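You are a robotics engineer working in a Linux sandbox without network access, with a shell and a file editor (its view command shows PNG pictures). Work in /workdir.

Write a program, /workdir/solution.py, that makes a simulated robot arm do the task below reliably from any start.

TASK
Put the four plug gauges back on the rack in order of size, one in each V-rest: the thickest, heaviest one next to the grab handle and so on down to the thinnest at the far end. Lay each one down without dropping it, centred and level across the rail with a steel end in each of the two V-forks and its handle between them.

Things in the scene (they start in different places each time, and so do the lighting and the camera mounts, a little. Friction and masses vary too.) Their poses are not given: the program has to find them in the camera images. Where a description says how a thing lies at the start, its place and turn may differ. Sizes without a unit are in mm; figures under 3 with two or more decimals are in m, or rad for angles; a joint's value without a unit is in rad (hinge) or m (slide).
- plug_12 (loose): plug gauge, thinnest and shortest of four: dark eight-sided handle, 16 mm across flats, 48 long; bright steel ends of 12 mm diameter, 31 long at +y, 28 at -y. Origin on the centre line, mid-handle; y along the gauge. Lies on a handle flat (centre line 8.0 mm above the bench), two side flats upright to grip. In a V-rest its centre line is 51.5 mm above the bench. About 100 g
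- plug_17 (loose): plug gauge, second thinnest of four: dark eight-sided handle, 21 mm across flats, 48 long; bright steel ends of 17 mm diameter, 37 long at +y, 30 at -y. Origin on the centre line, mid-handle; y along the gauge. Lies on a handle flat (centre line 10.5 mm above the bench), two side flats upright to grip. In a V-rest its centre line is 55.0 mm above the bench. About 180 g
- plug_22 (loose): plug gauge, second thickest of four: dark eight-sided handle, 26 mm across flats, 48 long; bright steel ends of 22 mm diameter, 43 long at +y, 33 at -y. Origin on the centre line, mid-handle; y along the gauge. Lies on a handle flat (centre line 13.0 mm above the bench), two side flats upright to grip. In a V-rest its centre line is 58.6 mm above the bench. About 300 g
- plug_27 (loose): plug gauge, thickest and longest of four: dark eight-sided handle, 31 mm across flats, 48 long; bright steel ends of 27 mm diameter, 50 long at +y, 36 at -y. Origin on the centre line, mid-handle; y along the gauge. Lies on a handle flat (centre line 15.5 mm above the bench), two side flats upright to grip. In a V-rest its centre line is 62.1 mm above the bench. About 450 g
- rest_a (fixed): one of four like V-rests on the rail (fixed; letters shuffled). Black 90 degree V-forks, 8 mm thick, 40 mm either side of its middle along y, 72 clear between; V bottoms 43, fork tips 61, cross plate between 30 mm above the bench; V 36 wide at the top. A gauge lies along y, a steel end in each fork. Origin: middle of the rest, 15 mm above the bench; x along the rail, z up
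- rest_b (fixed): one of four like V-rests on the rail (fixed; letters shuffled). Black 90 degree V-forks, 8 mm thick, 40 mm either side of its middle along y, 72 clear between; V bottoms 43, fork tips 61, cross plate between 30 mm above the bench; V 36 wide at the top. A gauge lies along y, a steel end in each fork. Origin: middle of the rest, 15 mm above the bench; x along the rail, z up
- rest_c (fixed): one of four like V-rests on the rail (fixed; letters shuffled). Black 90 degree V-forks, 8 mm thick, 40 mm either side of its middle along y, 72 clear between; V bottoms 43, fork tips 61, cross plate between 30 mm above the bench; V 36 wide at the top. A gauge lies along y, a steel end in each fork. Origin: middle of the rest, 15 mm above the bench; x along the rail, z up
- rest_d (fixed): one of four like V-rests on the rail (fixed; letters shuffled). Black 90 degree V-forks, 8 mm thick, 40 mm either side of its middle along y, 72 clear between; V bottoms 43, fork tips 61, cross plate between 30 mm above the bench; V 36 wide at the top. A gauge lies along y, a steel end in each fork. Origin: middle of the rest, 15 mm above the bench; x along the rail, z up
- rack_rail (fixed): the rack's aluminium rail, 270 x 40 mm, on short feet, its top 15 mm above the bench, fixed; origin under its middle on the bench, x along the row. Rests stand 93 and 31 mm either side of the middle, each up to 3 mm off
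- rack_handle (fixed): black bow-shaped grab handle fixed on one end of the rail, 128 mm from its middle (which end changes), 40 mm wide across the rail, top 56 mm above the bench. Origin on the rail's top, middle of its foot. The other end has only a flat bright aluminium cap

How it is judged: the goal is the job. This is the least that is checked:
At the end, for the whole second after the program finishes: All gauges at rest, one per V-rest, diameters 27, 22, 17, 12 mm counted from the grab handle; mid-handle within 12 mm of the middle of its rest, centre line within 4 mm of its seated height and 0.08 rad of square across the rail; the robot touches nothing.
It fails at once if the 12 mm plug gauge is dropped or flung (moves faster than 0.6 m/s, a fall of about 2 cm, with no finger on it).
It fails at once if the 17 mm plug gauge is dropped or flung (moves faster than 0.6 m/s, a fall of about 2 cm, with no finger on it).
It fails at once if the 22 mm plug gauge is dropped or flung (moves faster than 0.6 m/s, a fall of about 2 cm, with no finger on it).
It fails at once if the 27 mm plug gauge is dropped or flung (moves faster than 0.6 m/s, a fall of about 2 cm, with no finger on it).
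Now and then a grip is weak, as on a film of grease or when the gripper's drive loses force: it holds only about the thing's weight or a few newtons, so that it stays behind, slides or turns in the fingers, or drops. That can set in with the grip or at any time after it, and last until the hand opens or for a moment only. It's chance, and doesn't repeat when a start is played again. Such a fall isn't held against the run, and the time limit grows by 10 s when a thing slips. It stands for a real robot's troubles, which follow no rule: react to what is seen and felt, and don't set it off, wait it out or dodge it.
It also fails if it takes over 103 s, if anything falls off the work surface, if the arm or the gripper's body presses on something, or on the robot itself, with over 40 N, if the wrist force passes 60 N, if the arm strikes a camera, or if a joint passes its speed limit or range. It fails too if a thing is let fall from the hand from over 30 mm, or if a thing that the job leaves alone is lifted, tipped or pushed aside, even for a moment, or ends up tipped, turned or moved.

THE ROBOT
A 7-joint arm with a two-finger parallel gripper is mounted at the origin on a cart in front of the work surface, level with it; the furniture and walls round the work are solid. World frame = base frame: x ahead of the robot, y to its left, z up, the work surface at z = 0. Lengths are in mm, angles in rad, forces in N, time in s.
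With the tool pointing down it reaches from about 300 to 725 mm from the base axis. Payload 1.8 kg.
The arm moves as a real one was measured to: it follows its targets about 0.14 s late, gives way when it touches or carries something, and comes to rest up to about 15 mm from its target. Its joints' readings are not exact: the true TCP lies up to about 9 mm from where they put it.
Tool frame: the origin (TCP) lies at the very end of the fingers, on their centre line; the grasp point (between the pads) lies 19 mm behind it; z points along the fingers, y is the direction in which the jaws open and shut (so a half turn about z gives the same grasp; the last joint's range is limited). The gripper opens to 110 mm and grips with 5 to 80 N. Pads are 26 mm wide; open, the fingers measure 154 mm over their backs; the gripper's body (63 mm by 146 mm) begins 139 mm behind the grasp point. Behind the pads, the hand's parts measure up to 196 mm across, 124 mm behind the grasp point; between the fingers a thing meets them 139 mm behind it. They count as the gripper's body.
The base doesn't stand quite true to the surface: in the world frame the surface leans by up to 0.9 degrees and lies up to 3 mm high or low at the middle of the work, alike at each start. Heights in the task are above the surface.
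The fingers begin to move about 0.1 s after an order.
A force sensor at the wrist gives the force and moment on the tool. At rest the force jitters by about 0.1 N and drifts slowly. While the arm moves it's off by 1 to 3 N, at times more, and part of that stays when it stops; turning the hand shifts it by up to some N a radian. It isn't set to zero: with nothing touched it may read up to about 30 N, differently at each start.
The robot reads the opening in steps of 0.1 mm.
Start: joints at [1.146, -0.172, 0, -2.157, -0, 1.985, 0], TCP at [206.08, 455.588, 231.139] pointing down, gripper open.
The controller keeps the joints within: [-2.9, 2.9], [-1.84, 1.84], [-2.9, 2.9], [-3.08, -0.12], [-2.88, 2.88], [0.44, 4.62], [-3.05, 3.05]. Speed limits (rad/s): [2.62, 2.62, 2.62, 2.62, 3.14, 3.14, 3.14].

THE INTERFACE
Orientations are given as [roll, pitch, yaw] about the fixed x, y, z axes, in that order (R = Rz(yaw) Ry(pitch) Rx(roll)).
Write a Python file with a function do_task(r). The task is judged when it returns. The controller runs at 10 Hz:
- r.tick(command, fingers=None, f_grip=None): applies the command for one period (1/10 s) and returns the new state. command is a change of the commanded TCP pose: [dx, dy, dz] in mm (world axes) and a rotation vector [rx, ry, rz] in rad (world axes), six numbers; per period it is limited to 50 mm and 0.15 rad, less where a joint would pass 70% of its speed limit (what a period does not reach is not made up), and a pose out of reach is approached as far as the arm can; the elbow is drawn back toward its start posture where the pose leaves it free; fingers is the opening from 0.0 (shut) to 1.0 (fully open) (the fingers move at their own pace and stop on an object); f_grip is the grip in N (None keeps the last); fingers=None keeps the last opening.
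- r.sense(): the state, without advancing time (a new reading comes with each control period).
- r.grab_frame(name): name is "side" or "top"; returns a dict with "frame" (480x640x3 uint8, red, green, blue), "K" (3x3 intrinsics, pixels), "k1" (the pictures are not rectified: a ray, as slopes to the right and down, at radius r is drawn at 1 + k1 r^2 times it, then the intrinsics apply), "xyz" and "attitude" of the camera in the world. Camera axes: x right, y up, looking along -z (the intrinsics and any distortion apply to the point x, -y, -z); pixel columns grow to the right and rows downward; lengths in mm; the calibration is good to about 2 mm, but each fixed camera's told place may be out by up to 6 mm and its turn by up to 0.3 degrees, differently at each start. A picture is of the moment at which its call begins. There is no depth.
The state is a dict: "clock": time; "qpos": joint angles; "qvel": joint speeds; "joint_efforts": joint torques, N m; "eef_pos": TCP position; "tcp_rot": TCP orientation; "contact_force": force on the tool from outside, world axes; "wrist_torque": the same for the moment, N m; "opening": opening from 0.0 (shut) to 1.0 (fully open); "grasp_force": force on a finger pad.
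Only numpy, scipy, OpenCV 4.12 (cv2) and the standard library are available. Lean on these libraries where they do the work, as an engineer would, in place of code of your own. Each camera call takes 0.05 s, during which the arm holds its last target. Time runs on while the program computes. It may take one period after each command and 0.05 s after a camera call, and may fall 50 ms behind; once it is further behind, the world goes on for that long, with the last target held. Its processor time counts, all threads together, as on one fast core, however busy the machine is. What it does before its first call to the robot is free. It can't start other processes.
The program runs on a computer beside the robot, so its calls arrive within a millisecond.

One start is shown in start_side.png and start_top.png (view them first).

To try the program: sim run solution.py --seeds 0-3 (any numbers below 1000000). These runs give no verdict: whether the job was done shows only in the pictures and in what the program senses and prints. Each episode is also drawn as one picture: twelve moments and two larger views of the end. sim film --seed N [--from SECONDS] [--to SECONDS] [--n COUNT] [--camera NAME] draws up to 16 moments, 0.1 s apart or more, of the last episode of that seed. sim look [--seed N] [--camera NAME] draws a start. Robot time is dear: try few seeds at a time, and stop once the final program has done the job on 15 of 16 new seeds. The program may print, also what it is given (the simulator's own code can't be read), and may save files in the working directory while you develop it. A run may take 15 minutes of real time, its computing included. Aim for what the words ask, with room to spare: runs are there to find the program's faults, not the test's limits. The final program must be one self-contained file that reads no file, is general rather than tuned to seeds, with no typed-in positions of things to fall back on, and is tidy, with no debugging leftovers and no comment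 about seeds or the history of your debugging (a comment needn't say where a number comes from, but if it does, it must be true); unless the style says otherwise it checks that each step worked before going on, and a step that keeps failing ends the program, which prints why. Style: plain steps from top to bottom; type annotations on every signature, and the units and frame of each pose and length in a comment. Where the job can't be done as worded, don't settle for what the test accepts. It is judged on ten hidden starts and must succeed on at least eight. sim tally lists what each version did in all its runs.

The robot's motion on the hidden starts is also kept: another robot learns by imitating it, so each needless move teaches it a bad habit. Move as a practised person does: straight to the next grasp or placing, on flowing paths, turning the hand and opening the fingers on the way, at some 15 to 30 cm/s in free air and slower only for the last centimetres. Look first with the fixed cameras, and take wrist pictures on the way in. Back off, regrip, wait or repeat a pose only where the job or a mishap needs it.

View /workdir/start_side.png

View /workdir/start_top.png

```bash
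cd /workdir; ls -la; sim --help; sim run --help; sim look --help; sim film --help; python3 -V; nproc
```

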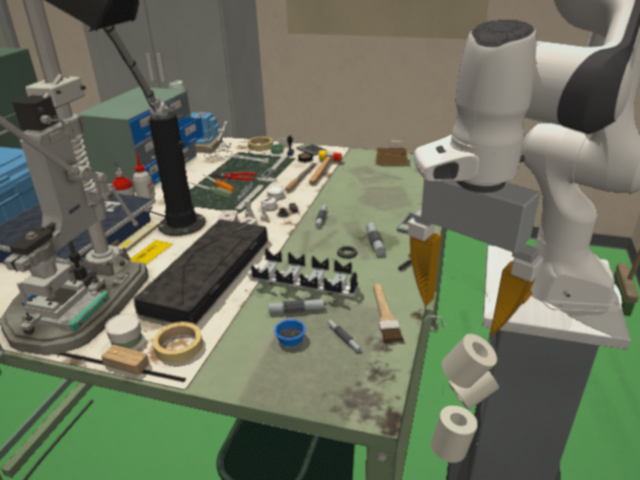

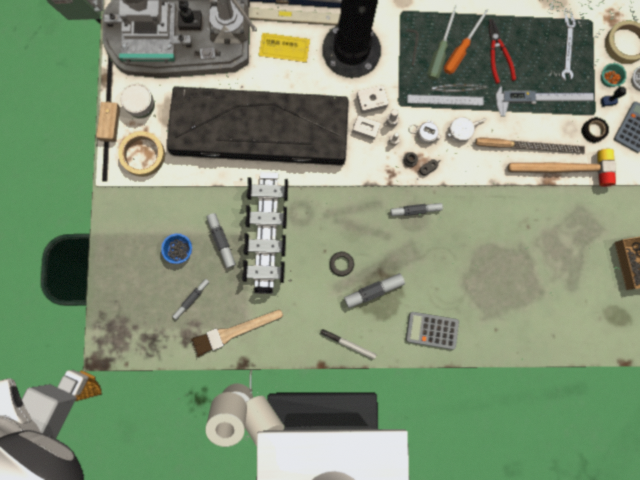

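```text
total 816
drwxr-xr-x  3 agent agent   4096 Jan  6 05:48 .
drwxr-xr-x 23 root  root    4096 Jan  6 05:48 ..
drwxr-xr-x  2 agent agent   4096 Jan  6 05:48 pics
-rw-r--r--  1 agent agent 404300 Jan  1  1970 start_side.png
-rw-r--r--  1 agent agent 414159 Jan  1  1970 start_top.png
usage: sim [-h] {run,look,film,tally} ...

positional arguments:
  {run,look,film,tally}

options:
  -h, --help            show this help message and exit
usage: sim run [-h] [--seeds SEEDS] [--film] program

positional arguments:
  program

options:
  -h, --help     show this help message and exit
  --seeds SEEDS
  --film
usage: sim look [-h] [--seed SEED] [--camera CAMERA]

options:
  -h, --help       show this help message and exit
  --seed SEED
  --camera CAMERA
usage: sim film [-h] [--seed SEED] [--from START] [--to STOP] [--n N]
                [--camera CAMERA]

options:
  -h, --help       show this help message and exit
  --seed SEED
  --from START
  --to STOP
  --n N
  --camera CAMERA
Python 3.13.15
4
```

```bash
cd /workdir; mkdir -p dev data; cat > dev/cap.py <<'E'
import numpy as np, pickle, time, os
def do_task(r):
    d={n:r.grab_frame(n) for n in ("top","side")}
    d['s']=r.sense()
    k=len(os.listdir('/workdir/data'))
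    pickle.dump(d,open(f'/workdir/data/c_{time.time():.3f}.pkl','wb'))
    for n in ("top","side"): print({k:v for k,v in d[n].items() if k!='frame'})
    print(d['s'])
E
time sim run dev/cap.py --seeds 0-1; ls data pics; sim look --seed 2; sim tally
```

```text
seed 0: ran (1.4 s)
  peaks (forces smoothed over 0.04 s; joint_speed as a share of its limit): {'wrist_N': 0.04, 'joint_speed': 0.0}
  printed:
    {'K': array([[613.93975751,   0.        , 316.7285017 ],
           [  0.        , 613.93975751, 237.48368395],
           [  0.        ,   0.        ,   1.        ]]), 'k1': 0.013753360443209352, 'xyz': array([ 360.61577792,   67.72802235, 1347.48315645]), 'attitude': array([ 0.14697815, -0.00475044, -1.56818092])}
    {'K': array([[534.42992524,   0.        , 326.03226409],
           [  0.        , 534.42992524, 253.06674307],
           [  0.        ,   0.        ,   1.        ]]), 'k1': -0.02728444774031296, 'xyz': array([ 185.77345582, 1123.79933234,  727.24682058]), 'attitude': array([ 1.03355128,  0.01656379, -2.84268183])}
    {'clock': 0.1, 'qpos': array([ 1.14600492e+00, -1.70836578e-01, -9.79316760e-04, -2.15615956e+00,
            2.65154399e-06,  1.98519574e+00, -1.49738942e-06]), 'qvel': array([ 0.00209242,  0.00137864,  0.00054271,  0.00144498,  0.00214185,
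           -0.00215775, -0.00018649]), 'joint_efforts': array([  0.27216261, -27.1312519 ,   0.21119475,  25.08769454,
             0.73742573,   2.62776039,  -0.04197643]), 'eef_pos': array([206.58701686, 455.58727486, 230.96853428]), 'tcp_rot': array([-3.14142374e+00,  1.27318024e-04,  1.14504031e+00]), 'contact_force': array([ 2.4023483 ,  4.45742118, -7.56034907]), 'wrist_torque': array([ 0.11237872, -0.1447559 , -0.05350452]), 'grasp_force': 0.0, 'opening': 1.0004343891402716}
seed 1: ran (1.4 s)
  peaks (forces smoothed over 0.04 s; joint_speed as a share of its limit): {'wrist_N': 0.04, 'joint_speed': 0.0}
  printed:
    {'K': array([[613.93975751,   0.        , 316.7285017 ],
           [  0.        , 613.93975751, 237.48368395],
           [  0.        ,   0.        ,   1.        ]]), 'k1': 0.013753360443209352, 'xyz': array([ 360.41554473,   57.02542285, 1343.0270156 ]), 'attitude': array([ 0.12254267, -0.00696616, -1.59001911])}
    {'K': array([[534.42992524,   0.        , 326.03226409],
           [  0.        , 534.42992524, 253.06674307],
           [  0.        ,   0.        ,   1.        ]]), 'k1': -0.02728444774031296, 'xyz': array([ 203.23337949, 1128.8533561 ,  750.52815226]), 'attitude': array([ 1.01535229,  0.01096644, -2.86009582])}
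    {'clock': 0.1, 'qpos': array([ 1.14599668e+00, -1.70836574e-01, -9.80573343e-04, -2.15614909e+00,
           -5.46958034e-06,  1.98519594e+00,  1.82009398e-06]), 'qvel': array([ 4.50677735e-03,  4.30874431e-03,  1.11188937e-03,  7.63639691e-04,
           -5.31740116e-04, -9.68248064e-05, -2.35323976e-04]), 'joint_efforts': array([  0.27785219, -27.13590982,   0.21299893,  25.09163496,
             0.74441264,   2.62817179,  -0.03782051]), 'eef_pos': array([206.59529066, 455.58851247, 230.97349928]), 'tcp_rot': array([-3.14143096e+00,  1.16654560e-04,  1.14503078e+00]), 'contact_force': array([ 0.86510689, -4.41646449, -1.87630503]), 'wrist_torque': array([-0.04682403,  0.01741354, -0.06128196]), 'grasp_force': 0.0, 'opening': 1.0004343891402716}
2 run
data:
c_1799214522.338.pkl
c_1799214522.504.pkl

pics:
picture: /workdir/pics/look_1.png
version 1, dev/cap.py: 2 runs, on seeds 0-1; peak wrist force 0 N, highest fall 0 mm, largest shift of a thing to be left alone 0 mm
The program as it stands hasn't run.

real	0m10.986s
user	0m0.026s
sys	0m0.007s
```

```bash
cd /workdir; sed -i '/print/d' dev/cap.py; sim run dev/cap.py --seeds 2-11 | tail -3; cat > dev/mont.py <<'E'
import pickle,glob,cv2,numpy as np
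fs=sorted(glob.glob('data/c_*.pkl')); D=[pickle.load(open(f,'rb')) for f in fs]
for d in D: print(d['top']['xyz'].round(),d['top']['attitude'].round(3),d['side']['xyz'].round(),d['side']['attitude'].round(3))
for n in('top','side'):
    ims=[d[n]['frame'][:,:,::-1] for d in D[:12]]
    cv2.imwrite(f'dev/m_{n}.png',np.vstack([np.hstack(ims[i:i+3]) for i in range(0,12,3)]))
E
python3 dev/mont.py
```

View /workdir/dev/m_top.png

View /workdir/dev/m_side.png

```text
seed 11: ran (1.4 s)
  peaks (forces smoothed over 0.04 s; joint_speed as a share of its limit): {'wrist_N': 0.04, 'joint_speed': 0.0}
10 run
[ 360.   57. 1343.] [ 0.123 -0.007 -1.59 ] [ 203. 1129.  751.] [ 1.015  0.011 -2.86 ]
[ 361.   68. 1347.] [ 0.147 -0.005 -1.568] [ 186. 1124.  727.] [ 1.034  0.017 -2.843]
[ 347.   50. 1372.] [ 0.143  0.004 -1.6  ] [ 208. 1124.  746.] [ 1.018  0.027 -2.84 ]
[ 362.   49. 1367.] [ 0.13   0.002 -1.583] [ 185. 1121.  742.] [ 1.014 -0.02  -2.803]
[ 337.   55. 1370.] [ 0.155 -0.004 -1.591] [ 214. 1119.  736.] [ 1.009  0.024 -2.86 ]
[ 363.   55. 1340.] [ 0.149 -0.007 -1.604] [ 192. 1130.  751.] [ 1.03  -0.019 -2.813]
[ 345.   37. 1371.] [ 1.400e-01 -1.000e-03 -1.547e+00] [ 188. 1119.  751.] [ 1.003  0.005 -2.826]
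[ 362.   66. 1340.] [ 0.13  -0.028 -1.587] [ 188. 1105.  722.] [ 1.033 -0.015 -2.813]
[ 335.   51. 1367.] [ 0.158  0.009 -1.561] [ 205. 1104.  734.] [ 1.007 -0.014 -2.808]
[ 336.   62. 1361.] [ 0.159 -0.013 -1.6  ] [ 214. 1132.  744.] [ 1.018  0.017 -2.848]
[ 349.   52. 1373.] [ 0.14  -0.013 -1.6  ] [ 200. 1144.  727.] [ 1.033 -0.022 -2.831]
[ 338.   54. 1341.] [ 0.164 -0.003 -1.561] [ 191. 1121.  732.] [ 1.03  -0.009 -2.811]
```

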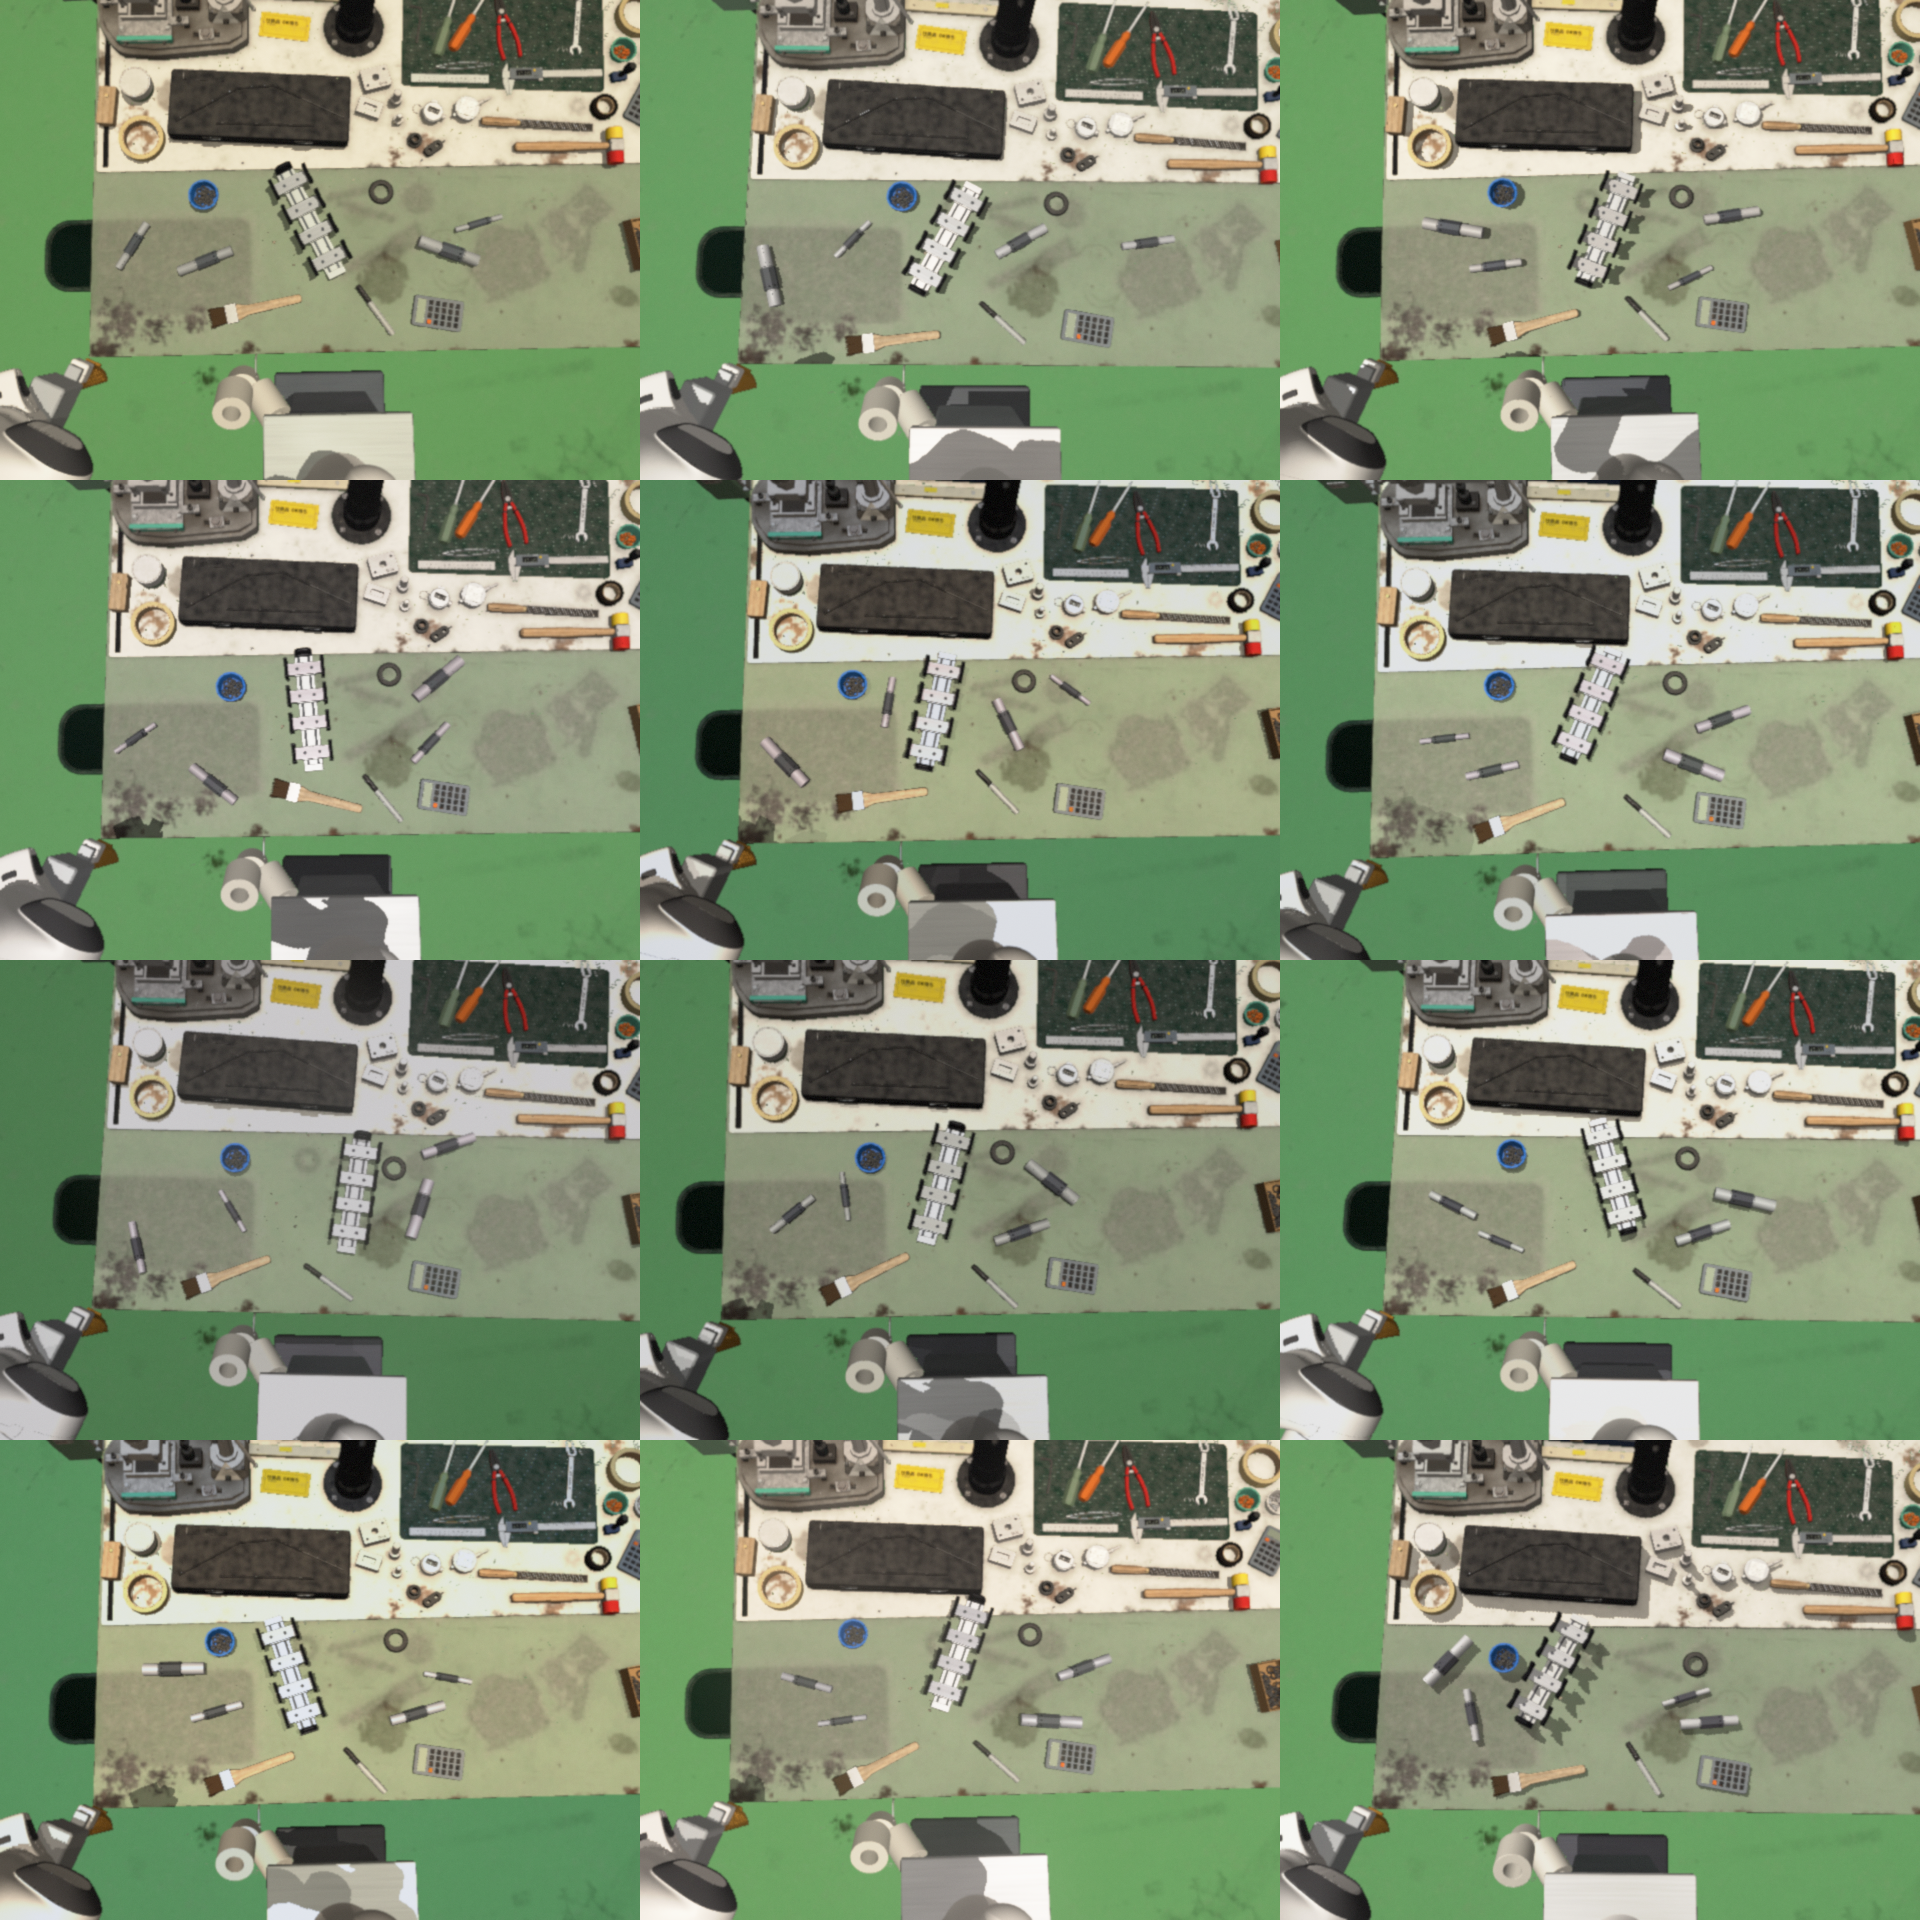

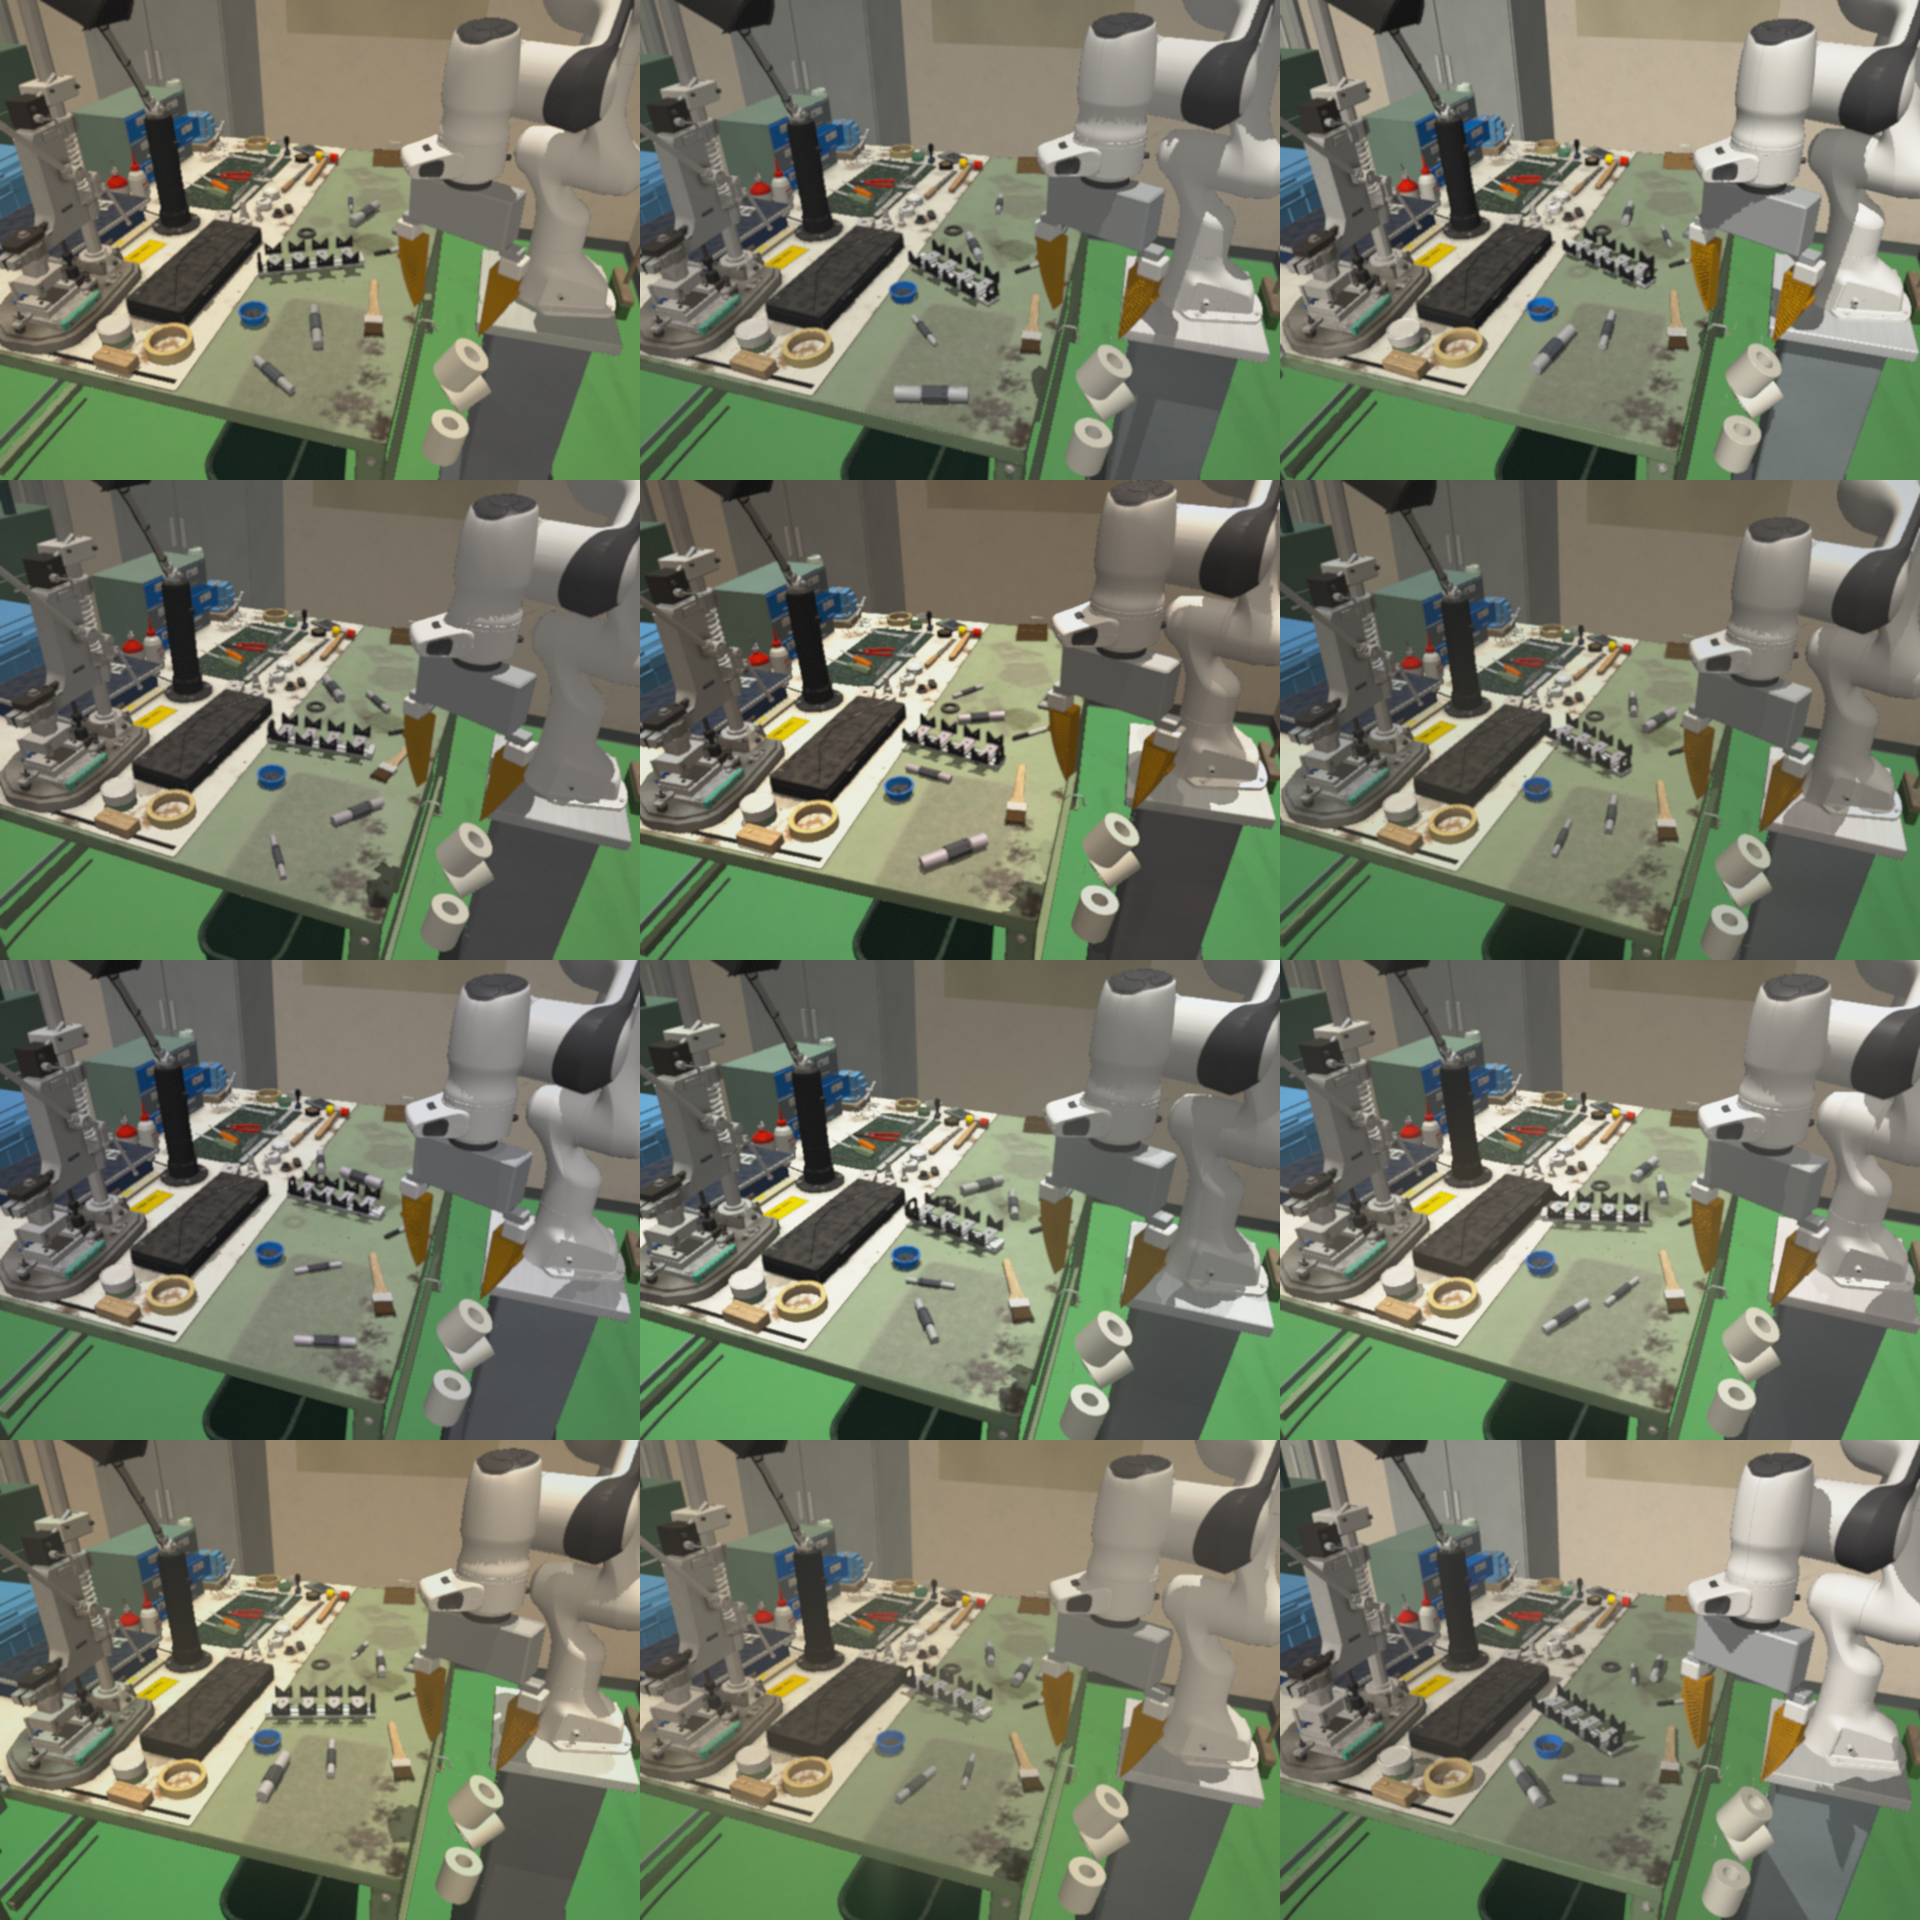

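```bash
cd /workdir; cat > dev/common.py <<'E'
import pickle,glob,cv2,numpy as np
from scipy.spatial.transform import Rotation as Ro
def load(): return [pickle.load(open(f,'rb')) for f in sorted(glob.glob('/workdir/data/c_*.pkl'))]
def proj(c,P):
    R=Ro.from_euler('xyz',c['attitude']).as_matrix()
    q=(P-c['xyz'])@R
    x=q[...,0]/-q[...,2]; y=q[...,1]/q[...,2]
    f=1+c['k1']*(x*x+y*y);K=c['K']
    return np.stack([K[0,0]*x*f+K[0,2],K[1,1]*y*f+K[1,2]],-1)
def ortho(c,z,s=1,x0=720,x1=250,y0=600,y1=-450):
    X,Y=np.meshgrid(np.arange(x0,x1,-s),np.arange(y0,y1,-s),indexing='ij')
    uv=proj(c,np.stack([X,Y,np.full_like(X,z,float)],-1)).astype(np.float32)
    return cv2.remap(c['frame'],uv[...,0],uv[...,1],cv2.INTER_CUBIC)
E
cat > dev/z.py <<'E'
from common import *
D=load()
cv2.imwrite('dev/o.png',np.vstack([ortho(D[i]['top'],15,0.6)[:,:,::-1] for i in (3,11)]))
cv2.imwrite('dev/s.png',np.vstack([cv2.resize(D[i]['side']['frame'][180:400,200:560,::-1],None,fx=4,fy=4,interpolation=cv2.INTER_CUBIC) for i in (4,11)]))
E
python3 dev/z.py
```

View /workdir/dev/o.png

View /workdir/dev/s.png

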